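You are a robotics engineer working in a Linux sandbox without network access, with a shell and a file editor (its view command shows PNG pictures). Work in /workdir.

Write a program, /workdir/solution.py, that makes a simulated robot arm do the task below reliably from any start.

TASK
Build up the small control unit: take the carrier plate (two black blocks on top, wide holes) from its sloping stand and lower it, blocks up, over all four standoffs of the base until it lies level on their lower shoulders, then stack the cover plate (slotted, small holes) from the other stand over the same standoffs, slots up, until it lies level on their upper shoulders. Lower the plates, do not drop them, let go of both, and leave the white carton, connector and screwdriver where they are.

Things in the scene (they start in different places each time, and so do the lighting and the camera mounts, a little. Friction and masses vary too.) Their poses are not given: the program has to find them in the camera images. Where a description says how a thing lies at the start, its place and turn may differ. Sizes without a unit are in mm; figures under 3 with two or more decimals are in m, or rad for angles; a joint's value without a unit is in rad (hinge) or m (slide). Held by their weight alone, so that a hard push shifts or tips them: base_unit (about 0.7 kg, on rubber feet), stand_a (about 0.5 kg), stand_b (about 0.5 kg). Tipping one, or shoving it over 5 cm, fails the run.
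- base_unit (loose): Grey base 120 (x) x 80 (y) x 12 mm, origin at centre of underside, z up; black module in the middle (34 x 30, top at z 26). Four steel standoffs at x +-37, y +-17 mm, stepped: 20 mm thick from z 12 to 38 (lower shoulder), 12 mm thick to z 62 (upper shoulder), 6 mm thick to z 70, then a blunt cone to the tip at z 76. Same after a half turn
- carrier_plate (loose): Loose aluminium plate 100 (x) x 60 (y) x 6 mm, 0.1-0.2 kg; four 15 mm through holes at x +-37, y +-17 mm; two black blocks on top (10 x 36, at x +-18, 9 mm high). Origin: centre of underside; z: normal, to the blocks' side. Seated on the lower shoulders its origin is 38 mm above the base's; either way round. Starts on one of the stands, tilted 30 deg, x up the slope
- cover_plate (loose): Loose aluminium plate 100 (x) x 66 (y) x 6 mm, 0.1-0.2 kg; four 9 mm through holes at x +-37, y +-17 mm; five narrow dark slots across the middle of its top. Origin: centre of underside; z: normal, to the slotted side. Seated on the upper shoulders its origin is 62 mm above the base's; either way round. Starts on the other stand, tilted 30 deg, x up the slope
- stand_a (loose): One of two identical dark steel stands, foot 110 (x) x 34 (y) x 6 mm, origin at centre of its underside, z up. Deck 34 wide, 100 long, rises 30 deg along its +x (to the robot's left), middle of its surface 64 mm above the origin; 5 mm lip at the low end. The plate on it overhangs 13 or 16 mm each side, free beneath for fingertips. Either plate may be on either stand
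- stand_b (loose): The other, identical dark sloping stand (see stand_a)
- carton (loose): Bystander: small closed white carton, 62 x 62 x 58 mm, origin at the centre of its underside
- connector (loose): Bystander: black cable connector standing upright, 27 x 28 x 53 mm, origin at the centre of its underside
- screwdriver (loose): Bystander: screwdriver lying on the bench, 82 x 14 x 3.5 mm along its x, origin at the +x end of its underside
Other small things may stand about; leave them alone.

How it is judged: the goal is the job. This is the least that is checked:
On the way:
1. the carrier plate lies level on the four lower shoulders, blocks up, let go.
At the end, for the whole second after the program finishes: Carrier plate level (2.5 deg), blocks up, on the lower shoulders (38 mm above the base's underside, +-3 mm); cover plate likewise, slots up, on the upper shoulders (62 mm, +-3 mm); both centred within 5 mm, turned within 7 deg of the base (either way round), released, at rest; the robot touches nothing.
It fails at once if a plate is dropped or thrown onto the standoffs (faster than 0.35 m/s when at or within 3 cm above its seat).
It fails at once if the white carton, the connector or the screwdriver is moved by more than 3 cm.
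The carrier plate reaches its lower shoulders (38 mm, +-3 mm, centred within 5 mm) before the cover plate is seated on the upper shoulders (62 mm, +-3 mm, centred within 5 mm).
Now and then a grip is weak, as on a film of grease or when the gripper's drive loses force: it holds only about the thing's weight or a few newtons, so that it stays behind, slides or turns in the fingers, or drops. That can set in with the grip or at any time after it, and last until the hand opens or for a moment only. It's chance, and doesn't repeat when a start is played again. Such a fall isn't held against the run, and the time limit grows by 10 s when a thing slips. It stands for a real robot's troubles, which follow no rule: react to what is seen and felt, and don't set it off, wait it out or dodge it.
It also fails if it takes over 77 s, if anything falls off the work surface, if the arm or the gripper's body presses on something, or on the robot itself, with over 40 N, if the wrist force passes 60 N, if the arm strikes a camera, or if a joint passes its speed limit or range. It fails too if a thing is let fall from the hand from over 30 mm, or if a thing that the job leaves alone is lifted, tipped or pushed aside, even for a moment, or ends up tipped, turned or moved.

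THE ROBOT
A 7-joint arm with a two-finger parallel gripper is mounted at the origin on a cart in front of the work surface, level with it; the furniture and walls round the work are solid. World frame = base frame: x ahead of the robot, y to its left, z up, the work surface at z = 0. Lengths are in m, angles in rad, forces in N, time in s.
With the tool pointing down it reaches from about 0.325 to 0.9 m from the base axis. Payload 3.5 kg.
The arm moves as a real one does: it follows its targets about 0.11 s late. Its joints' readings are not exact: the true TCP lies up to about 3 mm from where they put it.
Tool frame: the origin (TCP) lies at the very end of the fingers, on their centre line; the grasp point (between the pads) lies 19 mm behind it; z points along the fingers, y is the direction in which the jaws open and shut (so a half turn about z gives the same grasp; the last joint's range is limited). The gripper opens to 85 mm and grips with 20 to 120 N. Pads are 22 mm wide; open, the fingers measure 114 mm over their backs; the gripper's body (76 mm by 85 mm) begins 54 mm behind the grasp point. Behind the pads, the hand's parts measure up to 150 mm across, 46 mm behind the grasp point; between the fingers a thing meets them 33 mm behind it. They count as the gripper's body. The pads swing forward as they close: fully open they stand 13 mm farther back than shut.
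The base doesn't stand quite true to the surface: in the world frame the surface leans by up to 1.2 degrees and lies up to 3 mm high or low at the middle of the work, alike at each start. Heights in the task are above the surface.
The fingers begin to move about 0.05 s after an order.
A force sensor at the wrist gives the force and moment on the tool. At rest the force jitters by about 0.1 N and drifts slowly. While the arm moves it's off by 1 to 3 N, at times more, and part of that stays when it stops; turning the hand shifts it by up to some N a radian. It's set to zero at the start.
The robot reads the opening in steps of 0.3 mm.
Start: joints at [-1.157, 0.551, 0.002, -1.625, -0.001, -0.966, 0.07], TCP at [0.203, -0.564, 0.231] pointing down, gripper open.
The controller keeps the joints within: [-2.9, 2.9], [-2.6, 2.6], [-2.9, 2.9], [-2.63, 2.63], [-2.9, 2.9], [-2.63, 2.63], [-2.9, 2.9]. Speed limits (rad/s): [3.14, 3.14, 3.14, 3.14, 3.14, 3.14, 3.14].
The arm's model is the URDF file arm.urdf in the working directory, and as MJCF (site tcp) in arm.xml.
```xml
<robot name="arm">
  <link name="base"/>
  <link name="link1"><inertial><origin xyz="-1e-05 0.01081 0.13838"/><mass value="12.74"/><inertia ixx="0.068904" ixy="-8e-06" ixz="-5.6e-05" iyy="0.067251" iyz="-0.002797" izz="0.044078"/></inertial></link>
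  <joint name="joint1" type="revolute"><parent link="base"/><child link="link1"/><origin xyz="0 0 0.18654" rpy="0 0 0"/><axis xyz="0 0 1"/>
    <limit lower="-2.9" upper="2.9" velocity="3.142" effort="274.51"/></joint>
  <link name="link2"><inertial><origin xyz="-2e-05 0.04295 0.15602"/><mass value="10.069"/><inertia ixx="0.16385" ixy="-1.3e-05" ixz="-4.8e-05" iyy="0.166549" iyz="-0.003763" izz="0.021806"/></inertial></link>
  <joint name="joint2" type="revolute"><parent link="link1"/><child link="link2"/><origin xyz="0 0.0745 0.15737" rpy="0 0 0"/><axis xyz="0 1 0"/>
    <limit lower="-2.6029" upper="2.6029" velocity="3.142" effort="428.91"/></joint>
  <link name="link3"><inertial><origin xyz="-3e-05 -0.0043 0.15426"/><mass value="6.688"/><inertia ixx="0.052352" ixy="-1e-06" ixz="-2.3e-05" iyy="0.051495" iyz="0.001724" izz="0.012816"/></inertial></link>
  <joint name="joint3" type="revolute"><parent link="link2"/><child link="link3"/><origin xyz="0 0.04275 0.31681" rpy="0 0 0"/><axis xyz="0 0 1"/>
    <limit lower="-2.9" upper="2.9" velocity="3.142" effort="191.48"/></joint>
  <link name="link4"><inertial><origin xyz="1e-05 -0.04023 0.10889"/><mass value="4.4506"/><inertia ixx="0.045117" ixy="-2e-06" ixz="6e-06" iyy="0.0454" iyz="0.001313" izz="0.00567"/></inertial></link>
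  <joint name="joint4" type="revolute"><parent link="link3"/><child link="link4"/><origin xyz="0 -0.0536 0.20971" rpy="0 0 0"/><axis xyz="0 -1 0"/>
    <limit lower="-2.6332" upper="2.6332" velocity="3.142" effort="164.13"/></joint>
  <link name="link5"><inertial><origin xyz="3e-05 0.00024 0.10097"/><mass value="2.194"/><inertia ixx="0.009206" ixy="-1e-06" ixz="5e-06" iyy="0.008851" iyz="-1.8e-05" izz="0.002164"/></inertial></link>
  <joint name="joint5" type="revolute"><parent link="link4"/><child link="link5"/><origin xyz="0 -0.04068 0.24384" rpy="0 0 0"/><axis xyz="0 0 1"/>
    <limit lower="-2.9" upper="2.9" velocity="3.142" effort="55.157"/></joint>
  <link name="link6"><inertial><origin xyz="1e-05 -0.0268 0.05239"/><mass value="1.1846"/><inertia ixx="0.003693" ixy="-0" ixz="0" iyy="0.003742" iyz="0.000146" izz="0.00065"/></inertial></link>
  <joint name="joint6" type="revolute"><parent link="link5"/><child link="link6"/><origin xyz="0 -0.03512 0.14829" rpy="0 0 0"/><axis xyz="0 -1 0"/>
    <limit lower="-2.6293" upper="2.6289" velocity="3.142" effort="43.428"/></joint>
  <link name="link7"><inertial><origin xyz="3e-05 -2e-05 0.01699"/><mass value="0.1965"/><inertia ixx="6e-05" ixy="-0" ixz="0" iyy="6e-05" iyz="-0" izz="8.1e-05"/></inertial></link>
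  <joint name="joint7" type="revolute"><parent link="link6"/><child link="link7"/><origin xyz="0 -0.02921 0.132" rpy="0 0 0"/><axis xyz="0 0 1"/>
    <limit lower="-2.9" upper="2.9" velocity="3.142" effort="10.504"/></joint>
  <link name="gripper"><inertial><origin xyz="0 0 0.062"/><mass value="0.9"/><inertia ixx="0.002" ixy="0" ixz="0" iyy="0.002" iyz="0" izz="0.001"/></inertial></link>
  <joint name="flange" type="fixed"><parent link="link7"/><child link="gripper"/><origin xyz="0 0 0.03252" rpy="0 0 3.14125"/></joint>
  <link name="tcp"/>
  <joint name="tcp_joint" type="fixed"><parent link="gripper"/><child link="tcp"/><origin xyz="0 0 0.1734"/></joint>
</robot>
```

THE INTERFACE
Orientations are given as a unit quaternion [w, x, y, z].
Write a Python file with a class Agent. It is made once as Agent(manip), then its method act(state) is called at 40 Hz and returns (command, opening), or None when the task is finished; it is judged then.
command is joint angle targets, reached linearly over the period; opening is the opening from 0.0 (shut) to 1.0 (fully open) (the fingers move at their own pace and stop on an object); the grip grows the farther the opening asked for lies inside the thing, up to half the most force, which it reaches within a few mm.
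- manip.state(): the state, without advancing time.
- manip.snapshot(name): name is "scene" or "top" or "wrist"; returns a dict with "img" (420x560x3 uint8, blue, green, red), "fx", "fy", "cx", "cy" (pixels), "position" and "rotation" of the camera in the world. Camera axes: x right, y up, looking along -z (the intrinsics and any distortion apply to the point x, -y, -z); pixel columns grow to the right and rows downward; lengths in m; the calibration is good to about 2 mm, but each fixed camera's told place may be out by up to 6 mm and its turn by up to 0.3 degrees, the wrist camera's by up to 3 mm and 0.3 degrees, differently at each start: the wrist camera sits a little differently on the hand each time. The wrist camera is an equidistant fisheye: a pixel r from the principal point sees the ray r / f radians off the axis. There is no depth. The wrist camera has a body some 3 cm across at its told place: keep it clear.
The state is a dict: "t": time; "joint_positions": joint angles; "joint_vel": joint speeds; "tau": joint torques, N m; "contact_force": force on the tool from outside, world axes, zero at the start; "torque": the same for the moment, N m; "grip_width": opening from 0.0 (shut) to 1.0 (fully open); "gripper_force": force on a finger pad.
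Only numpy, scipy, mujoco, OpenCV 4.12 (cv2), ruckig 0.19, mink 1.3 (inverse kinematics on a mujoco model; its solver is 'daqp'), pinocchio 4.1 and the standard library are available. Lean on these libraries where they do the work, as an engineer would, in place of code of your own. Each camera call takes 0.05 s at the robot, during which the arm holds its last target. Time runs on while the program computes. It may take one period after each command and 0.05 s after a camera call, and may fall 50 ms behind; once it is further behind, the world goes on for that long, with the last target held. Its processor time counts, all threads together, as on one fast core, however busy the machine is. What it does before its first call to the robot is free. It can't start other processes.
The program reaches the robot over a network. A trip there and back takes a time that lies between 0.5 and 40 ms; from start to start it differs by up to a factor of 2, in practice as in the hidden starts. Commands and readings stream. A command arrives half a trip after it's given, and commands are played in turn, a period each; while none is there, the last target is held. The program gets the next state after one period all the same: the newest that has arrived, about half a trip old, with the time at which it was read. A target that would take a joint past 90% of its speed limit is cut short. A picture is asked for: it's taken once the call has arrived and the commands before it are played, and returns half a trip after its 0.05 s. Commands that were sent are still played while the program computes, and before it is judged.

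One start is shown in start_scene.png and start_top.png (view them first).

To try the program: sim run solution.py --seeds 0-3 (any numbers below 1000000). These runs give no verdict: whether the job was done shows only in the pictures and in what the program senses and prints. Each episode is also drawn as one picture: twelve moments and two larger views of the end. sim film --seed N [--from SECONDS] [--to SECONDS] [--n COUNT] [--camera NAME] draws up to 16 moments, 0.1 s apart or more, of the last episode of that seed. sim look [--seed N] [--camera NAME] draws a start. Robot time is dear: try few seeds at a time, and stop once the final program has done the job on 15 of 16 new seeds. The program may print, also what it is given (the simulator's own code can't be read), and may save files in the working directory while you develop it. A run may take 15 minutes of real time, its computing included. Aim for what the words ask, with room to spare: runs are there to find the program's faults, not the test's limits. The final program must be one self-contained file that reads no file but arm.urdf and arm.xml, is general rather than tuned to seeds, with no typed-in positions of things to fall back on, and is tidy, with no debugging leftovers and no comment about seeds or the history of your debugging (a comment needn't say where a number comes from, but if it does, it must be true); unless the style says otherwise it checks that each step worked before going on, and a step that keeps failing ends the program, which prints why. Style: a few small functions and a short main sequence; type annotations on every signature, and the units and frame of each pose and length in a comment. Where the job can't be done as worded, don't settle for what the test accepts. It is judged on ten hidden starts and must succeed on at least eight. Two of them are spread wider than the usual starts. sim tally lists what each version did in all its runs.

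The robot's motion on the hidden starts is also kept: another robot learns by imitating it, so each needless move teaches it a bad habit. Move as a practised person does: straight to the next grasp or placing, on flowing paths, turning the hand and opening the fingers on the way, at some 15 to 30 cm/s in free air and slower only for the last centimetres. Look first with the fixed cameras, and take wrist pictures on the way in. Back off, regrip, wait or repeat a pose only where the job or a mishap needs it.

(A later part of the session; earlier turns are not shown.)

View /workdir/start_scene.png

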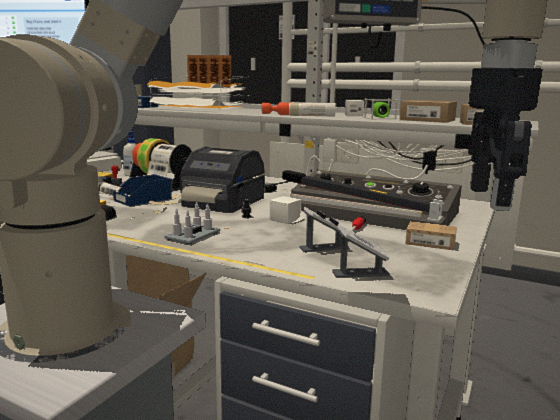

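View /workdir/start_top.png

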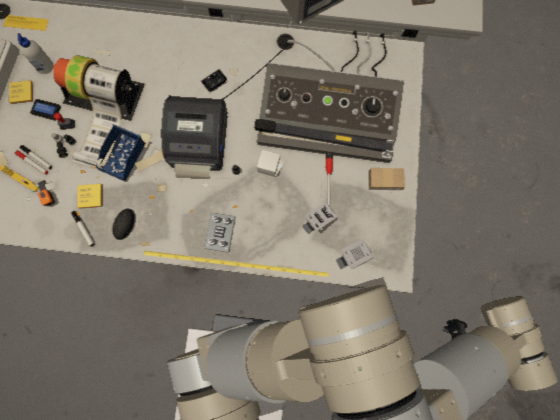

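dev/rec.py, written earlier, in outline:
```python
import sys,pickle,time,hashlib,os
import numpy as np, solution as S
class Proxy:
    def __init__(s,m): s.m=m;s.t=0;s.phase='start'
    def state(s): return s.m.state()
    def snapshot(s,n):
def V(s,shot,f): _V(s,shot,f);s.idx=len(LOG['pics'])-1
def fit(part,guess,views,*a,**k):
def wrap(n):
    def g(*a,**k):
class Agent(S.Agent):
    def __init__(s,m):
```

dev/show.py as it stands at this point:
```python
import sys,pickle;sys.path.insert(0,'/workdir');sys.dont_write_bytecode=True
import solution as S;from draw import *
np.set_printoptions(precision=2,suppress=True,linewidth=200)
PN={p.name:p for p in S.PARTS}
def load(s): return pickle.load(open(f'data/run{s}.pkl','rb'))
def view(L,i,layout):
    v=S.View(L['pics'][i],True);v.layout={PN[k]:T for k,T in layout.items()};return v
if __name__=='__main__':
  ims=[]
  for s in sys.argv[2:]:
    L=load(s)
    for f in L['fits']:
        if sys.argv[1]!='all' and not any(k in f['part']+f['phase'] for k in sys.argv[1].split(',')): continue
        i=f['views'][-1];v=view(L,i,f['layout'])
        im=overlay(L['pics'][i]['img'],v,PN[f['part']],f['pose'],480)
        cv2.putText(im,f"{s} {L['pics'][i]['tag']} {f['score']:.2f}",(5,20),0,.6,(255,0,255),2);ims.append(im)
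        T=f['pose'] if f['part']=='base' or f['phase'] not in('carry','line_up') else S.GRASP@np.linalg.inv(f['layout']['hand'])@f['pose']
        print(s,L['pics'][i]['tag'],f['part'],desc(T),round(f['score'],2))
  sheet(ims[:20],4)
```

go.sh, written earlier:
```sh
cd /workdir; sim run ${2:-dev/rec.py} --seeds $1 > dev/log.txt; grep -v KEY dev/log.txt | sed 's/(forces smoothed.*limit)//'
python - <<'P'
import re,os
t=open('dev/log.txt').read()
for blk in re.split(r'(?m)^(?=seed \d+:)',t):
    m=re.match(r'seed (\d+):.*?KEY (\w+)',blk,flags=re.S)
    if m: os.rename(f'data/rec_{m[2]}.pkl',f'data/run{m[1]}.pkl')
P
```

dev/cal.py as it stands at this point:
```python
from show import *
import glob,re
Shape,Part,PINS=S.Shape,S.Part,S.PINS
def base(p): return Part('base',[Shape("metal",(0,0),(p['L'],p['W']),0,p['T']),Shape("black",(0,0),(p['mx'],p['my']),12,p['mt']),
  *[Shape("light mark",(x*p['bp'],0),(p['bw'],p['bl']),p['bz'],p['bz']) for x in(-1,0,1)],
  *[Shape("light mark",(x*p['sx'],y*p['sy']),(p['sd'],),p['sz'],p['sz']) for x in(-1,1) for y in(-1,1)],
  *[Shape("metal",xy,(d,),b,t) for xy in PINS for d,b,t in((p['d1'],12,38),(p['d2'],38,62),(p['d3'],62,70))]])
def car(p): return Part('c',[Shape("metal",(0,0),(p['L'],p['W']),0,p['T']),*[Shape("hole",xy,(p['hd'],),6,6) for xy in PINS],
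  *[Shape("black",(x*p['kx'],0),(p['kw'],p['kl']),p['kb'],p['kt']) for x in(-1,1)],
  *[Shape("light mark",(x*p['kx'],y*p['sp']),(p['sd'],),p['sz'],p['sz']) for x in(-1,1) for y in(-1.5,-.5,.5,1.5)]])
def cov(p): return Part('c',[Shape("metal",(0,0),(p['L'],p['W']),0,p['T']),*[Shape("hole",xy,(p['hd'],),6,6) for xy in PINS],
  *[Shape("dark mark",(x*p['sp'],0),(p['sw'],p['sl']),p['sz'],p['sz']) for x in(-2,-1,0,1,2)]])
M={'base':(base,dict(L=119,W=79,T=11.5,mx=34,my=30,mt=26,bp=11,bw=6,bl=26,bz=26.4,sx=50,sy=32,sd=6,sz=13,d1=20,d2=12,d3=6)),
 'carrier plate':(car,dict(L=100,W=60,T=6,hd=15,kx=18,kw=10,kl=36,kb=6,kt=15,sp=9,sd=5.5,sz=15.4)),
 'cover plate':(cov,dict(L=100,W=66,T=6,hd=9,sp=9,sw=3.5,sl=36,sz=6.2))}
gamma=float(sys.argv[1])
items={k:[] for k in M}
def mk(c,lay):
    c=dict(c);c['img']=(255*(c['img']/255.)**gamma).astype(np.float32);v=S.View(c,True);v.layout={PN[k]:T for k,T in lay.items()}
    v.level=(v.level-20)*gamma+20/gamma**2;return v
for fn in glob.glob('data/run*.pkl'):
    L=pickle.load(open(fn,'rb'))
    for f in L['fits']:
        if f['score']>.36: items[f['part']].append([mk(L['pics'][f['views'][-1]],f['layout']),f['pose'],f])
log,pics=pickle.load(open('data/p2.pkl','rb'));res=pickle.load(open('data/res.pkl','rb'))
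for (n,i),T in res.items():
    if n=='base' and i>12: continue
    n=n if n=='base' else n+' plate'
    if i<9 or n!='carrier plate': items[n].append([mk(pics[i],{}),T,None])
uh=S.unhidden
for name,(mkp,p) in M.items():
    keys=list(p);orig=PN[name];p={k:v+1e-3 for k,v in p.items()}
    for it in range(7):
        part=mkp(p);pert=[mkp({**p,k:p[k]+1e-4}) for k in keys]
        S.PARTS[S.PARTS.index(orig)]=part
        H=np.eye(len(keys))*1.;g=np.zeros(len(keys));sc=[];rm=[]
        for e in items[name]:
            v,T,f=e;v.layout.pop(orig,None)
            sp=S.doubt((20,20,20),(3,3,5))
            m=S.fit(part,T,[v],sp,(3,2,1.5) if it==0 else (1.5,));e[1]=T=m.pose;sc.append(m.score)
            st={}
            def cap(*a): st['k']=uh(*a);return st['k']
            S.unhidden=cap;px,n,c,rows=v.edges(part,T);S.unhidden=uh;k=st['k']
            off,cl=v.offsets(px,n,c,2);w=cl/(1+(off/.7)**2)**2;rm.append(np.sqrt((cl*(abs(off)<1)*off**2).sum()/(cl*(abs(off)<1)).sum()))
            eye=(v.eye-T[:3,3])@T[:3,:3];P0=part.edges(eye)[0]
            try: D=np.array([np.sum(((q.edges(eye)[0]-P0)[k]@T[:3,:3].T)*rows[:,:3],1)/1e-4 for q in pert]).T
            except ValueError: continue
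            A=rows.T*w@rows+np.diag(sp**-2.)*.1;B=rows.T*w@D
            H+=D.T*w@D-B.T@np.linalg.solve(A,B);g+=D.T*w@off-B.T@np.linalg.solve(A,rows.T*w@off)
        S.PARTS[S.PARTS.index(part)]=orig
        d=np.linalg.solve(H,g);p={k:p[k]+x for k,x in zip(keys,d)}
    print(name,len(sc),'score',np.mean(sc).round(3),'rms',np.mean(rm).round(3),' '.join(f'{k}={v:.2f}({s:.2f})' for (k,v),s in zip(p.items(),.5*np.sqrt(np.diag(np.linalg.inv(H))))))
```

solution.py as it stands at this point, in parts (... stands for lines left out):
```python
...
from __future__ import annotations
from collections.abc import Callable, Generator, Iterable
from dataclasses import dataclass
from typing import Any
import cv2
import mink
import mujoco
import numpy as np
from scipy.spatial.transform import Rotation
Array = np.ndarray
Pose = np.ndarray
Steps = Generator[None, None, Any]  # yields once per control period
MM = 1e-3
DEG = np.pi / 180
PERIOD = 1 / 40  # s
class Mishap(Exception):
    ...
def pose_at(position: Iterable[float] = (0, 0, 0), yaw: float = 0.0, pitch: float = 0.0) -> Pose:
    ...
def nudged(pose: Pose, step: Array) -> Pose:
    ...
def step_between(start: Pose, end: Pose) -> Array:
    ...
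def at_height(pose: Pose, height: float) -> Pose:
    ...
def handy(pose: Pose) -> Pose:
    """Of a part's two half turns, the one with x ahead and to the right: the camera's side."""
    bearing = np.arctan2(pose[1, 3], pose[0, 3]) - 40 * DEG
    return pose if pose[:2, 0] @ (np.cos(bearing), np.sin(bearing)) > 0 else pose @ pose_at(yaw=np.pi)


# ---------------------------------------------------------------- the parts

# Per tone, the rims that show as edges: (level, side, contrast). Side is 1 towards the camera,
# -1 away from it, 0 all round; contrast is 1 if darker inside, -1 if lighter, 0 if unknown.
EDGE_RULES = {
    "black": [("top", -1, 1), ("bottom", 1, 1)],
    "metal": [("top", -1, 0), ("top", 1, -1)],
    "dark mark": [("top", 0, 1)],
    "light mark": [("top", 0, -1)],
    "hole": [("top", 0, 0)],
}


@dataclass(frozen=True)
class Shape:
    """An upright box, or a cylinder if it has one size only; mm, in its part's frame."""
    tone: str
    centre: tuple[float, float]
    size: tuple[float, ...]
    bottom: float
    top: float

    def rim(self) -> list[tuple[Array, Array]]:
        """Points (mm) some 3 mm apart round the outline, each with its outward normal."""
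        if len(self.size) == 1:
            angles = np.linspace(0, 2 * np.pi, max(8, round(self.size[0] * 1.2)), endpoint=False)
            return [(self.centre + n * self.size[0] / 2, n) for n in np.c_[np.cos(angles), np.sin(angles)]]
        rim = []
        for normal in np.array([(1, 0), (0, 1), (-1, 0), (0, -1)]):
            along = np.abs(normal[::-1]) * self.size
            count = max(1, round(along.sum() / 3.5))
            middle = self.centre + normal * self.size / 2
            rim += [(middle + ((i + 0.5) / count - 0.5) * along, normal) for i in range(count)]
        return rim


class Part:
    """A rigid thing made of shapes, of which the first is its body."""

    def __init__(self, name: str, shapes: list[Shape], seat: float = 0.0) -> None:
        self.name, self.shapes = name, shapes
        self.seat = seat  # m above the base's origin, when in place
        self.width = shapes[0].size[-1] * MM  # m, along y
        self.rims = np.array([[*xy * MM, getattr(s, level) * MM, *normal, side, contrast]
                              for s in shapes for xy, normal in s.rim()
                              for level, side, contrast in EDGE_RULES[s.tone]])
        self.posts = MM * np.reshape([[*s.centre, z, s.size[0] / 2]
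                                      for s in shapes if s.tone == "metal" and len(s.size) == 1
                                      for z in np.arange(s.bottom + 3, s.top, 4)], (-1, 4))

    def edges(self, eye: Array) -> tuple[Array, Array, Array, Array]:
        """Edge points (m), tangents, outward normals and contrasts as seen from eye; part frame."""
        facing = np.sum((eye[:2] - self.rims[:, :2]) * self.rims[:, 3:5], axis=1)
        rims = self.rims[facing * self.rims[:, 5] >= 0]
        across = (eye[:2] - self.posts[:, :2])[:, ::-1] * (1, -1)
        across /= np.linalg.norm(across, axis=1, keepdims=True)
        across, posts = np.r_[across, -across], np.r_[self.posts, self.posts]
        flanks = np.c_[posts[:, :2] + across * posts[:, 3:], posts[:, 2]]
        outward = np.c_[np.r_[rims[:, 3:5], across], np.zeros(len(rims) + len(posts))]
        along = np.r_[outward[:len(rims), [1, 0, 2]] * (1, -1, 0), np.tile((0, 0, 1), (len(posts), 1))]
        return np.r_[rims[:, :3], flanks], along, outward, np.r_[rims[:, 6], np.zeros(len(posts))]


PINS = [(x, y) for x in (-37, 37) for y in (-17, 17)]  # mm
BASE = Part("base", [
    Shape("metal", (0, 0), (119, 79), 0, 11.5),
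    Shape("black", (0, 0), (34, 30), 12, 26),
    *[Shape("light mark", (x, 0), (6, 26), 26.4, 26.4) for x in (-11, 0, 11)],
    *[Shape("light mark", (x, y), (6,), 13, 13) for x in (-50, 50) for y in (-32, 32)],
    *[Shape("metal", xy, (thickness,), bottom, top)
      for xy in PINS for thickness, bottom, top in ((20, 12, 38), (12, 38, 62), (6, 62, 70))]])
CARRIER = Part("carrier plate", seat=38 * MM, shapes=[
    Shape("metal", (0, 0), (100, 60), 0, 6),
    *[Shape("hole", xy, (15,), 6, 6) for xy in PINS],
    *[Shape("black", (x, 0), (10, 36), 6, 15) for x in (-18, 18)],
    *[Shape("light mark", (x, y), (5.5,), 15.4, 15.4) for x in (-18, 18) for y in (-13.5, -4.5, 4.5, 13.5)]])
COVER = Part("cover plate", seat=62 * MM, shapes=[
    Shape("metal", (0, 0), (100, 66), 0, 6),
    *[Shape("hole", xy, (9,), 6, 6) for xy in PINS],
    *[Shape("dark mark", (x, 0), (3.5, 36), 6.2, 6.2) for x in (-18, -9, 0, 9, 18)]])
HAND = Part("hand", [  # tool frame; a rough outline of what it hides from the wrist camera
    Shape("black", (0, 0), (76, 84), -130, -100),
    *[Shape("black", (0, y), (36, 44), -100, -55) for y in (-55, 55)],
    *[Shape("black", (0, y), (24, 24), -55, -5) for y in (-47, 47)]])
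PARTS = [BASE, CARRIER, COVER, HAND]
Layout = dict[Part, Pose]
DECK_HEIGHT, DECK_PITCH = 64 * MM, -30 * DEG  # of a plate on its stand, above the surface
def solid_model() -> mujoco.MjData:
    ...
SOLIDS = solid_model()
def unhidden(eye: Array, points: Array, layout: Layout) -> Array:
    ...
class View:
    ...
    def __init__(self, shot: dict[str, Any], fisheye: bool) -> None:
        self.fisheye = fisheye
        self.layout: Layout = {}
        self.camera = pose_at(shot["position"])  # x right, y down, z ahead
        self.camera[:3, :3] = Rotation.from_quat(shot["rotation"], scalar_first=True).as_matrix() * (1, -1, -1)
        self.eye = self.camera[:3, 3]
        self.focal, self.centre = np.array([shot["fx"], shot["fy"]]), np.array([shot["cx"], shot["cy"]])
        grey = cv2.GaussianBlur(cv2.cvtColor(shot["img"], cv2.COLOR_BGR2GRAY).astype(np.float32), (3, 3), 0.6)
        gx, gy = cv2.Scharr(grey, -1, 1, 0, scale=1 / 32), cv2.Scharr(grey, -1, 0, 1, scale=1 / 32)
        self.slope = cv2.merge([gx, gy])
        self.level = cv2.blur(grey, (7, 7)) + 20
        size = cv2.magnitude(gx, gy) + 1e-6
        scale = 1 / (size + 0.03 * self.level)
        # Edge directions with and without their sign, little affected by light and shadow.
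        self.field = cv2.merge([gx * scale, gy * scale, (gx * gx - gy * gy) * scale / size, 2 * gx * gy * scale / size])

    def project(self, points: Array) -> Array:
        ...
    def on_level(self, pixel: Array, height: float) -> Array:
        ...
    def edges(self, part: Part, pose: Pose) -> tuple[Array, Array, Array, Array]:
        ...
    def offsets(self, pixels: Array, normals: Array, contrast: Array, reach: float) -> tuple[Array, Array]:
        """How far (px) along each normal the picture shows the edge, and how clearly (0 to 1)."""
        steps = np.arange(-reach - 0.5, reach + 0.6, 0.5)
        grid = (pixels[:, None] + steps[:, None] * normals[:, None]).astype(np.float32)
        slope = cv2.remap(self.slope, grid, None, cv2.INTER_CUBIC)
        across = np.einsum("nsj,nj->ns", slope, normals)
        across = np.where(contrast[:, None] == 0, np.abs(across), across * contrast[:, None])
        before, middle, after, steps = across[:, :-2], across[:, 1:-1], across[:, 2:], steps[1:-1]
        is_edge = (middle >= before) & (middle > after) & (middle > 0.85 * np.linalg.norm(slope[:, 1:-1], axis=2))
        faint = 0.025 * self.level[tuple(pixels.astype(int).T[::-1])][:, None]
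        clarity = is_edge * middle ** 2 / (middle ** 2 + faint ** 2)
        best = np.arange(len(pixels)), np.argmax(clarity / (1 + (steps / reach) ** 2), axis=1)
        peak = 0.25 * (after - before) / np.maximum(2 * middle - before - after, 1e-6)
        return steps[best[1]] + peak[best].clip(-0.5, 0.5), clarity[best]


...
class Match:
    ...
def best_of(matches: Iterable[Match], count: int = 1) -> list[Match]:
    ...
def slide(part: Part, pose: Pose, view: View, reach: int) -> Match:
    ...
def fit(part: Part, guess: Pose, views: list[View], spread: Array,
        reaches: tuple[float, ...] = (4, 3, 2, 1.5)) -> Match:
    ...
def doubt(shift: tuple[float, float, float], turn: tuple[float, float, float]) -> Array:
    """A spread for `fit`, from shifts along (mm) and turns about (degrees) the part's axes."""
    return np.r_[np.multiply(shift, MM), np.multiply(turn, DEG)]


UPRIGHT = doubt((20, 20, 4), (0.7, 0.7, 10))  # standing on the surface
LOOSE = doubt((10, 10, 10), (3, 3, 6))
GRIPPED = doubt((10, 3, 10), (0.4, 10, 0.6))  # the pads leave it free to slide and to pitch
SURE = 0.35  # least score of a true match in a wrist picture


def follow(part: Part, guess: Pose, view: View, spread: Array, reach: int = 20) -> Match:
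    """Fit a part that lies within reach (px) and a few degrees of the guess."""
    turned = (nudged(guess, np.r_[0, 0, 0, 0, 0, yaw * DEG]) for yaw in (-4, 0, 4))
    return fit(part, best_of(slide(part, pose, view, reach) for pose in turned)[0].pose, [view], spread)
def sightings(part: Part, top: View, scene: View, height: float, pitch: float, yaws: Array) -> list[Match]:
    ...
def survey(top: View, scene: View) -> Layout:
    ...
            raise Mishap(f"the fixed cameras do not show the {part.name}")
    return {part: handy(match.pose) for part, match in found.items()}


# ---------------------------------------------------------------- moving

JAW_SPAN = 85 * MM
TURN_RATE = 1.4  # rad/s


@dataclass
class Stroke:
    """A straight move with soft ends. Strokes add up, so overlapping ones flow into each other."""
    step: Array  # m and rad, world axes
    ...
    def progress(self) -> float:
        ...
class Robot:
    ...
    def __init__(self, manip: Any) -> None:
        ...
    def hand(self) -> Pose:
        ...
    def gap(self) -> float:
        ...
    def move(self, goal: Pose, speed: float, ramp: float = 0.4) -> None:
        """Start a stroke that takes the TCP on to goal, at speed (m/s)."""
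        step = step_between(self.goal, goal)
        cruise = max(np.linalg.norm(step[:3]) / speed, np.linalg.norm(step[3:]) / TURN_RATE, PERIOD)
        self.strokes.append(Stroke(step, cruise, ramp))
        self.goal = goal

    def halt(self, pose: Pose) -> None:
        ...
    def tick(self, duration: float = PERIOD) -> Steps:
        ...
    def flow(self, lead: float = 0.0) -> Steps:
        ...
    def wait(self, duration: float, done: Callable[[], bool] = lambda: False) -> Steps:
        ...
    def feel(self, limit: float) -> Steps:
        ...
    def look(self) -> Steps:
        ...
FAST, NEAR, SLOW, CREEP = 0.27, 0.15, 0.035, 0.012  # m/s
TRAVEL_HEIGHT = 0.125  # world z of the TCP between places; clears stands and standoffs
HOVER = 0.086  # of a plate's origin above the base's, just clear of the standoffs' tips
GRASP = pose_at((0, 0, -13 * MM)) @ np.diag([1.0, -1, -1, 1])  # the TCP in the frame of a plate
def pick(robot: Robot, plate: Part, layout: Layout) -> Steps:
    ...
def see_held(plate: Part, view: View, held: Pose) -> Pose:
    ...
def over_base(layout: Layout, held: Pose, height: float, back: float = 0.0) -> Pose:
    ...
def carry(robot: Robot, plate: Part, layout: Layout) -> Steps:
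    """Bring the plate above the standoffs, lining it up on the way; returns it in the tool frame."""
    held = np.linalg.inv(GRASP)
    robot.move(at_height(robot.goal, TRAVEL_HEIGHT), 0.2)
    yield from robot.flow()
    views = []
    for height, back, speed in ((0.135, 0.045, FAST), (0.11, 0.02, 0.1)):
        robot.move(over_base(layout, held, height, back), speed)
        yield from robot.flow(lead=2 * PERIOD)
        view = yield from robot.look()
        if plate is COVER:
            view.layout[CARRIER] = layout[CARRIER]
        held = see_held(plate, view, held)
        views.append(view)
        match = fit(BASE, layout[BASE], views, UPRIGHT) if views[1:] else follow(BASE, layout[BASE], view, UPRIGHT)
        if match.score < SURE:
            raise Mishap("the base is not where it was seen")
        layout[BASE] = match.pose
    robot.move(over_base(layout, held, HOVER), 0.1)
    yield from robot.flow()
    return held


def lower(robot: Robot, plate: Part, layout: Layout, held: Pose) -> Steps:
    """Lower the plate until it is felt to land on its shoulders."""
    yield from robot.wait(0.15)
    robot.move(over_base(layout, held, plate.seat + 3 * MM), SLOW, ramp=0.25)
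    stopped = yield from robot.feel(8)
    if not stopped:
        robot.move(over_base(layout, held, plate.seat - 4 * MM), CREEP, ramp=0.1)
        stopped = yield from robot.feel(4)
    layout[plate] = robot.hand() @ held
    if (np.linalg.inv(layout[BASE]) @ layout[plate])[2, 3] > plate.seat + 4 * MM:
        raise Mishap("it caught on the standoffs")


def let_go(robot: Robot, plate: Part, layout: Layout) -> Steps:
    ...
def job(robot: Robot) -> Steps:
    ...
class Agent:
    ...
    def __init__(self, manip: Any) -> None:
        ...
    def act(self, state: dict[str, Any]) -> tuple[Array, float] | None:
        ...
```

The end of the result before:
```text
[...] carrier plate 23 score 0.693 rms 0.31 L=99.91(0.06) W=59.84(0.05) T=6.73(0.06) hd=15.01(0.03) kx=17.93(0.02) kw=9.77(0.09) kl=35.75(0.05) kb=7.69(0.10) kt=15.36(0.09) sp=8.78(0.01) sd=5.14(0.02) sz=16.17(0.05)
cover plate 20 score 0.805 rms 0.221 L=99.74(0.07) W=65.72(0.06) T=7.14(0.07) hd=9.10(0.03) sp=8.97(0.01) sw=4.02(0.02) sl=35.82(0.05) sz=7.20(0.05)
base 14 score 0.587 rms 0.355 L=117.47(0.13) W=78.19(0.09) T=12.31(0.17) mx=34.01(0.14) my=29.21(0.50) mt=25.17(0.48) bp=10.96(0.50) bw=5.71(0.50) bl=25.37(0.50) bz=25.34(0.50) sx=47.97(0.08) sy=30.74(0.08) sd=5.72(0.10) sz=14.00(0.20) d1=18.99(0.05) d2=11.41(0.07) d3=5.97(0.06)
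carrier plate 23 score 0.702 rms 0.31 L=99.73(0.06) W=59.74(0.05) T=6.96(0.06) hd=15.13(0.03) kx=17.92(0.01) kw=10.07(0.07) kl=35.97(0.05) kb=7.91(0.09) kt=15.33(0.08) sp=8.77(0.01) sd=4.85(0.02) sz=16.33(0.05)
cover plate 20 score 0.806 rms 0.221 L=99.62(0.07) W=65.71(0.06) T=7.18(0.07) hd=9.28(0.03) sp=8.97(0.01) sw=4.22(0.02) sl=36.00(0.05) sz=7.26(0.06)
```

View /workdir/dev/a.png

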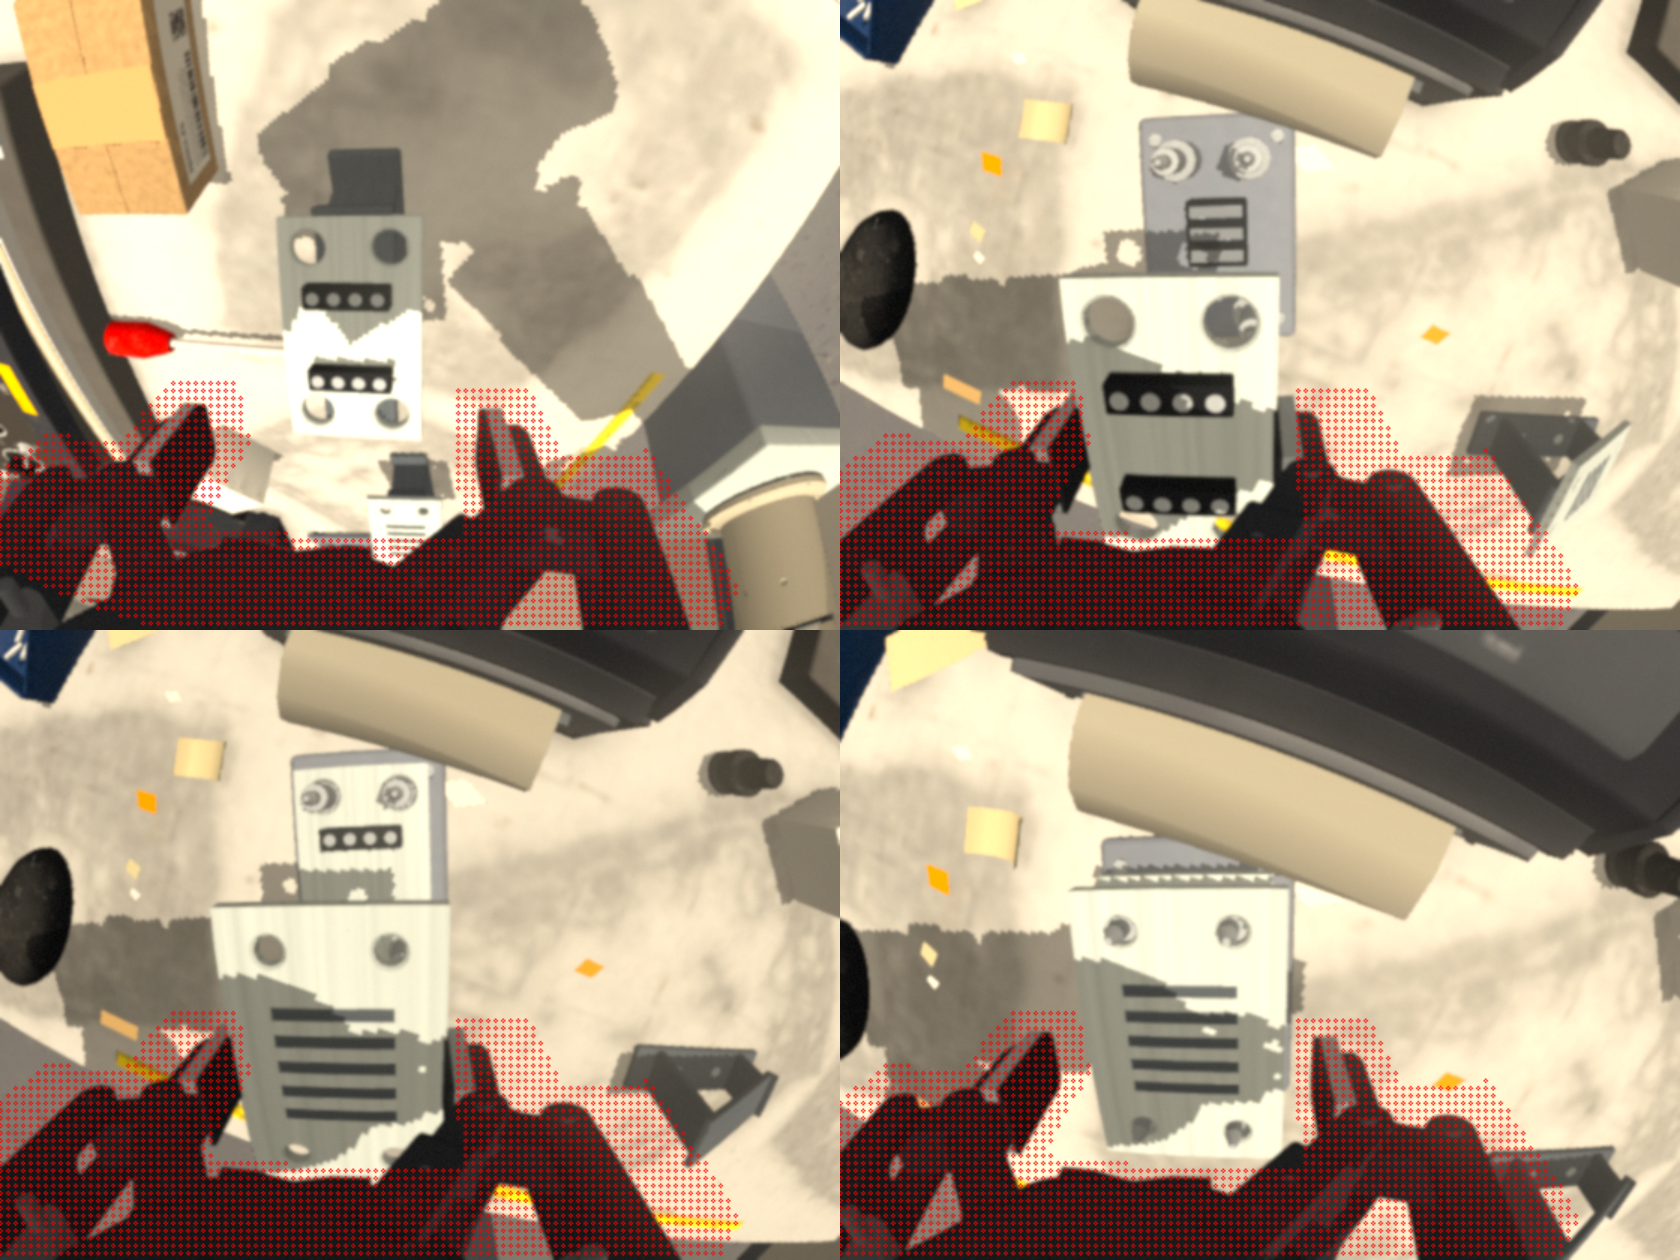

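```bash
cd /workdir; python - <<'E'
s=open('solution.py').read()
s=s.replace('''        grey = cv2.GaussianBlur(cv2.cvtColor(shot["img"], cv2.COLOR_BGR2GRAY).astype(np.float32), (3, 3), 0.6)
        gx, gy = cv2.Scharr(grey, -1, 1, 0, scale=1 / 32), cv2.Scharr(grey, -1, 0, 1, scale=1 / 32)
''','''        grey = cv2.cvtColor(shot["img"], cv2.COLOR_BGR2GRAY).astype(np.float32) / 255
        light = cv2.GaussianBlur(grey * grey, (3, 3), 0.6)  # about linear, so that blur does not shift edges
        gx, gy = cv2.Scharr(light, -1, 1, 0, scale=1 / 32), cv2.Scharr(light, -1, 0, 1, scale=1 / 32)
''').replace("cv2.blur(grey, (7, 7)) + 20","cv2.blur(light, (7, 7)) + 0.015").replace("0.03 * self.level","0.05 * self.level").replace("0.025 * self.level","0.04 * self.level")
s=s.replace('"hole": [("top", 0, 0)]','"hole": [("top", 1, 0)]')
open('solution.py','w').write(s)
s=open('dev/cal.py').read()
s=s.replace("c=dict(c);c['img']=(255*(c['img']/255.)**gamma).astype(np.float32);","").replace("v.level=(v.level-20)*gamma+20/gamma**2;","")
s=s.replace("S.PARTS[S.PARTS.index(orig)]=part","S.PARTS[S.PARTS.index(orig)]=part;S.SOLIDS=S.solid_model()")
s=s.replace("(p['L'],p['W']),0,p['T']),*[Shape(\"hole\",xy,(p['hd'],),6,6)","(p['L'],p['W']),0,6),*[Shape(\"hole\",xy,(p['hd'],),p['T'],p['T'])")
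s=s.replace("try: D=","try: D=").replace("except ValueError: continue","except ValueError: print('skip');continue")
s=s.replace("""        part=mkp(p);""","""        if 'bz' in p: p['bz']=max(p['bz'],p['mt']-.1)
        if name!='base': p['T']=max(p['T'],5.9);p['sz']=max(p['sz'],p.get('kt',6)-.1)
        part=mkp(p);""")
open('dev/cal.py','w').write(s)
E
python dev/cal.py 1; sed -i 's/"hole": \[("top", 1, 0)\]/"hole": [("top", 0, 0)]/' solution.py; python dev/cal.py 1
```

```text
base 14 score 0.627 rms 0.36 L=117.38(0.11) W=78.25(0.08) T=12.31(0.15) mx=33.68(0.14) my=29.90(0.17) mt=23.85(0.21) bp=10.93(0.03) bw=5.78(0.05) bl=25.18(0.12) bz=25.04(0.16) sx=47.95(0.08) sy=30.76(0.07) sd=5.71(0.09) sz=14.07(0.18) d1=19.26(0.05) d2=11.66(0.05) d3=5.93(0.06)
carrier plate 23 score 0.808 rms 0.248 L=99.93(0.07) W=59.89(0.06) T=5.50(0.12) hd=15.16(0.07) kx=17.97(0.02) kw=9.90(0.07) kl=35.90(0.05) kb=6.60(0.09) kt=14.33(0.08) sp=8.78(0.01) sd=4.97(0.02) sz=15.27(0.06)
cover plate 20 score 0.849 rms 0.198 L=100.21(0.10) W=66.10(0.08) T=5.39(0.15) hd=9.21(0.08) sp=9.02(0.01) sw=4.18(0.02) sl=36.15(0.06) sz=6.09(0.06)
base 14 score 0.627 rms 0.36 L=117.38(0.11) W=78.25(0.08) T=12.31(0.15) mx=33.68(0.14) my=29.90(0.17) mt=23.85(0.21) bp=10.93(0.03) bw=5.78(0.05) bl=25.18(0.12) bz=25.04(0.16) sx=47.95(0.08) sy=30.76(0.07) sd=5.71(0.09) sz=14.07(0.18) d1=19.26(0.05) d2=11.66(0.05) d3=5.93(0.06)
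carrier plate 23 score 0.707 rms 0.315 L=99.74(0.06) W=59.77(0.05) T=5.61(0.06) hd=15.15(0.03) kx=17.91(0.01) kw=9.99(0.07) kl=35.89(0.05) kb=7.04(0.10) kt=14.46(0.08) sp=8.77(0.01) sd=4.93(0.02) sz=15.43(0.06)
cover plate 20 score 0.809 rms 0.238 L=99.82(0.08) W=65.85(0.07) T=5.61(0.08) hd=9.46(0.04) sp=8.98(0.01) sw=4.16(0.02) sl=36.00(0.05) sz=6.10(0.06)
```

```bash
cd /workdir; python - <<'E'
s=open('solution.py').read()
def R(a,b):
    global s
    assert a in s,a
    s=s.replace(a,b)
R('"hole": [("top", 0, 0)]','"hole": [("top", 1, 0)]')
R('''    Shape("metal", (0, 0), (119, 79), 0, 11.5),
    Shape("black", (0, 0), (34, 30), 12, 26),
    *[Shape("light mark", (x, 0), (6, 26), 26.4, 26.4) for x in (-11, 0, 11)],
    *[Shape("light mark", (x, y), (6,), 13, 13) for x in (-50, 50) for y in (-32, 32)],''','''    Shape("metal", (0, 0), (117.5, 78.3), 0, 12),
    Shape("black", (0, 0), (33.7, 29.9), 12, 24),
    *[Shape("light mark", (x, 0), (5.8, 25.2), 25, 25) for x in (-11, 0, 11)],
    *[Shape("light mark", (x, y), (5.7,), 14, 14) for x in (-48, 48) for y in (-30.8, 30.8)],''')
R("((20, 12, 38), (12, 38, 62)","((19.3, 12, 38), (11.7, 38, 62)")
R('(10, 36), 6, 15)','(9.9, 35.9), 6.5, 14.4)')
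R('(5.5,), 15.4, 15.4) for x in (-18, 18) for y in (-13.5, -4.5, 4.5, 13.5)','(5,), 15.3, 15.3) for x in (-18, 18) for y in (-13.2, -4.4, 4.4, 13.2)')
R('(3.5, 36), 6.2, 6.2','(4.1, 36), 6.1, 6.1')
R('TURN_RATE = 1.4','TURN_RATE = 1.7')
R('''        """Start a stroke that takes the TCP on to goal, at speed (m/s)."""
        step = step_between(self.goal, goal)
        cruise = max(np.linalg.norm(step[:3]) / speed, np.linalg.norm(step[3:]) / TURN_RATE, PERIOD)
        self.strokes.append(Stroke(step, cruise, ramp))
''','''        """Start strokes that take the TCP on to goal at speed (m/s), the turn ending a little early."""
        step = step_between(self.goal, goal)
        shift, turn = step * (1, 1, 1, 0, 0, 0), step * (0, 0, 0, 1, 1, 1)
        cruise = max(np.linalg.norm(shift) / speed, np.linalg.norm(turn) / TURN_RATE / 0.8, PERIOD)
        self.strokes += [Stroke(shift, cruise, ramp), Stroke(turn, 0.8 * cruise, ramp)]
''')
R('((0.135, 0.045, FAST), (0.11, 0.02, 0.1))','((0.135, 0.045, FAST), (HOVER, 0.0, 0.09))')
R('''    robot.move(over_base(layout, held, HOVER), 0.1)
    yield from robot.flow()
''','''    robot.move(over_base(layout, held, HOVER), 0.1, ramp=0.25)
''')
R("yield from robot.wait(0.15)\n","yield from robot.wait(0.25)\n")
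R("SURE = 0.35","SURE = 0.3")
open('solution.py','w').write(s)
E
cat > dev/touch.py <<'E'
import sys;sys.path.insert(0,'/workdir/dev');sys.dont_write_bytecode=True
from rec import *
import rec
_lower=S.lower
def lower(robot,plate,layout,held,*a):
    r=yield from _lower(robot,plate,layout,held,*a)
    B=layout[S.BASE];rel=lambda:(np.linalg.inv(B)@robot.hand()@held)[:3,3]*1e3
    yield from robot.wait(.2);z=rel()
    c=S.over_base(layout,held,z[2]/1e3+.0015);robot.move(c,.02,.1);yield from robot.wait(.5);o=[]
    for ax,sg in((0,1),(0,-1),(1,1),(1,-1)):
        f0=robot.state['contact_force'];d=B[:3,ax]*sg
        robot.move(S.pose_at(d*.004)@c,.004,.1)
        ok=yield from robot.wait(1.3,lambda:-(robot.state['contact_force']-f0)@d>2.2)
        o.append(rel()[ax]);robot.halt(robot.target);robot.move(c,.02,.1);yield from robot.wait(.4)
    print(plate.name,'landed',z-[0,0,plate.seat*1e3],'play',np.array(o),'centre',np.array([o[0]+o[1],o[2]+o[3]])/2)
    robot.move(S.over_base(layout,held,z[2]/1e3),.02,.1);yield from robot.wait(.3)
    return r
S.lower=lower
E
bash dev/go.sh 2-5 dev/touch.py; python dev/show.py carry 2 3 4 5
```

```text
seed 2: ran (31.29 s, 1.05 s of it while the program computed)
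  peaks : {'wrist_N': 12.05, 'joint_speed': 0.29}
  printed:
    carrier plate landed [0.2  0.38 1.75] play [ 1.54 -1.63  1.36 -1.49] centre [-0.04 -0.07]
    carrier plate seat error [-0.3 -0.5  2.4] [-0.6 -0.1 -0. ] 0.76
    cover plate landed [0.13 0.1  0.32] play [ 1.26 -1.73  1.73 -0.87] centre [-0.23  0.43]
    cover plate seat error [-0.2 -0.4  1.1] [-0.6 -0.1  0.1] 0.83
    0.1:pick 4.4:carry 7.8:lower 15.6:let_go 16.2:pick 19.3:carry 21.9:lower 28.9:let_go end 30.0
    scores car0.89 car0.87 car0.69 bas0.65 car0.72 bas0.54 car0.76 cov0.73 cov0.75 cov0.74 bas0.64 cov0.78 bas0.51 cov0.83
seed 3: ran (30.64 s, 1.04 s of it while the program computed)
  peaks : {'wrist_N': 14.21, 'joint_speed': 0.37}
  printed:
    carrier plate landed [0.18 0.19 0.9 ] play [ 1.39 -1.77  1.66 -1.46] centre [-0.19  0.1 ]
    carrier plate seat error [-0.1 -0.3  1.1] [ 0.1 -0.2  0.1] 0.74
    cover plate landed [0.37 0.24 2.02] play [ 1.4  -1.8   0.95 -2.34] centre [-0.2  -0.69]
    cover plate seat error [-0.1 -0.4  2.1] [ 0.  -0.6  0.1] 0.73
    0.1:pick 4.3:carry 7.8:lower 15.7:let_go 16.2:pick 19.0:carry 21.2:lower 28.3:let_go end 29.3
    scores car0.86 car0.86 car0.72 bas0.62 car0.73 bas0.55 car0.74 cov0.81 cov0.78 cov0.73 bas0.52 cov0.71 bas0.44 cov0.73
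seed 4: ran (30.61 s, 1.1 s of it while the program computed)
  peaks : {'wrist_N': 15.82, 'joint_speed': 0.31}
  printed:
    carrier plate landed [0.09 0.07 0.38] play [ 1.61 -1.54  1.87 -1.31] centre [0.03 0.28]
    carrier plate seat error [-0.4 -0.2  0.5] [-0.  -0.2 -0.1] 0.89
    cover plate landed [0.37 0.21 2.26] play [ 1.91 -1.29  1.12 -2.15] centre [ 0.31 -0.51]
    cover plate seat error [-0.3 -0.6  2.5] [-0.4 -0.2  0. ] 0.85
    0.1:pick 4.2:carry 7.5:lower 15.3:let_go 16.0:pick 18.8:carry 21.1:lower 28.2:let_go end 29.3
    scores car0.94 car0.95 car0.75 bas0.64 car0.76 bas0.57 car0.89 cov0.88 cov0.89 cov0.76 bas0.60 cov0.78 bas0.50 cov0.85
seed 5: ran (31.57 s, 1.06 s of it while the program computed)
  peaks : {'wrist_N': 14.34, 'joint_speed': 0.31}
  printed:
    carrier plate landed [0.33 0.15 1.12] play [ 1.27 -1.71  2.02 -0.83] centre [-0.22  0.6 ]
    carrier plate seat error [-0.3 -0.2  1.2] [-0.1 -0.5  0. ] 0.81
    cover plate landed [0.39 0.18 2.38] play [ 1.19 -2.04  1.1  -2.16] centre [-0.43 -0.53]
    cover plate seat error [-0.1 -0.4  2.5] [-0.5 -0.6  0.1] 0.84
    0.1:pick 4.6:carry 7.0:lower 14.9:let_go 15.5:pick 19.0:carry 21.9:lower 29.2:let_go end 30.2
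    scores car0.78 car0.87 car0.73 bas0.69 car0.72 bas0.58 car0.81 cov0.85 cov0.92 cov0.75 bas0.61 cov0.72 bas0.52 cov0.84
seed 2 drawn, picture: /workdir/pics/film_19_2.png
seed 3 drawn, picture: /workdir/pics/film_19_3.png
seed 4 drawn, picture: /workdir/pics/film_19_4.png
seed 5 drawn, picture: /workdir/pics/film_19_5.png
4 run
2 carry 7.0 carrier plate [-0.4 -1.1 -0.5] ypr [0.16 0.5  0.05] 0.69
2 carry 7.0 base [487.  218.    0.3] ypr [-21.59   0.03   0.86] 0.65
2 carry 7.8 carrier plate [-0.4 -1.2 -0.5] ypr [0.15 0.38 0.09] 0.72
2 carry 7.8 base [487.  217.7   0.8] ypr [-21.83   0.11   1.26] 0.54
2 carry 21.1 cover plate [-0.3 -1.1 -0.3] ypr [-0.09  0.08 -0.16] 0.74
2 carry 21.1 base [486.6 218.2   0.9] ypr [-21.27   0.     1.04] 0.64
2 carry 21.9 cover plate [-0.3 -1.1 -0.3] ypr [-0.03  0.07 -0.34] 0.78
2 carry 21.9 base [486.7 217.8   1.8] ypr [-21.4    0.09   1.41] 0.51
3 carry 7.0 carrier plate [-0.3 -0.7 -0.8] ypr [ 0.02  0.35 -0.2 ] 0.72
3 carry 7.0 base [431.3 193.6   2.2] ypr [ 3.71 -0.25  0.59] 0.62
3 carry 7.8 carrier plate [-0.4 -0.8 -0.9] ypr [ 0.09  0.34 -0.31] 0.73
3 carry 7.8 base [431.1 193.7   2.2] ypr [ 3.63 -0.28  0.76] 0.55
3 carry 20.4 cover plate [-0.1 -0.7 -0.7] ypr [-0.14  0.17 -0.06] 0.73
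3 carry 20.4 base [430.6 193.9   1.8] ypr [3.7  0.05 0.84] 0.52
3 carry 21.2 cover plate [-0.1 -0.8 -0.7] ypr [-0.12  0.02 -0.11] 0.71
3 carry 21.2 base [430.2 194.5   1.1] ypr [3.61 0.21 0.96] 0.44
4 carry 6.5 carrier plate [-0.2 -0.7 -0.6] ypr [ 0.07  0.15 -0.26] 0.75
4 carry 6.5 base [483.   79.6  -2.4] ypr [-22.04   0.21   0.84] 0.64
4 carry 7.5 carrier plate [-0.2 -0.8 -0.6] ypr [ 0.13  0.14 -0.39] 0.76
4 carry 7.5 base [482.9  79.6  -2.2] ypr [-22.04   0.19   0.98] 0.57
4 carry 20.3 cover plate [-0.3 -0.7 -1. ] ypr [-0.08  0.32 -0.27] 0.76
4 carry 20.3 base [483.   81.   -4.1] ypr [-22.18  -0.04   0.72] 0.6
4 carry 21.1 cover plate [-0.2 -0.7 -0.9] ypr [-0.04  0.19 -0.47] 0.78
4 carry 21.1 base [482.8  81.1  -4.3] ypr [-22.22   0.29   1.37] 0.5
5 carry 6.2 carrier plate [-0.4 -1.5 -0.9] ypr [ 0.26 -0.01 -0.08] 0.73
5 carry 6.2 base [520.7 124.3  -0.9] ypr [-11.82  -0.12   0.62] 0.69
5 carry 7.0 carrier plate [-0.3 -1.5 -0.8] ypr [ 0.26 -0.05 -0.11] 0.72
5 carry 7.0 base [520.5 124.3  -0.8] ypr [-11.7    0.12   0.61] 0.58
5 carry 21.1 cover plate [-0.2 -1.4 -1.2] ypr [-0.01  0.27 -0.01] 0.75
5 carry 21.1 base [520.3 125.4  -1.5] ypr [-11.65   0.31   0.86] 0.61
5 carry 21.9 cover plate [-0.2 -1.4 -1.2] ypr [-0.02  0.34 -0.01] 0.72
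5 carry 21.9 base [520.  126.1  -2.2] ypr [-11.72   0.49   1.05] 0.52
```

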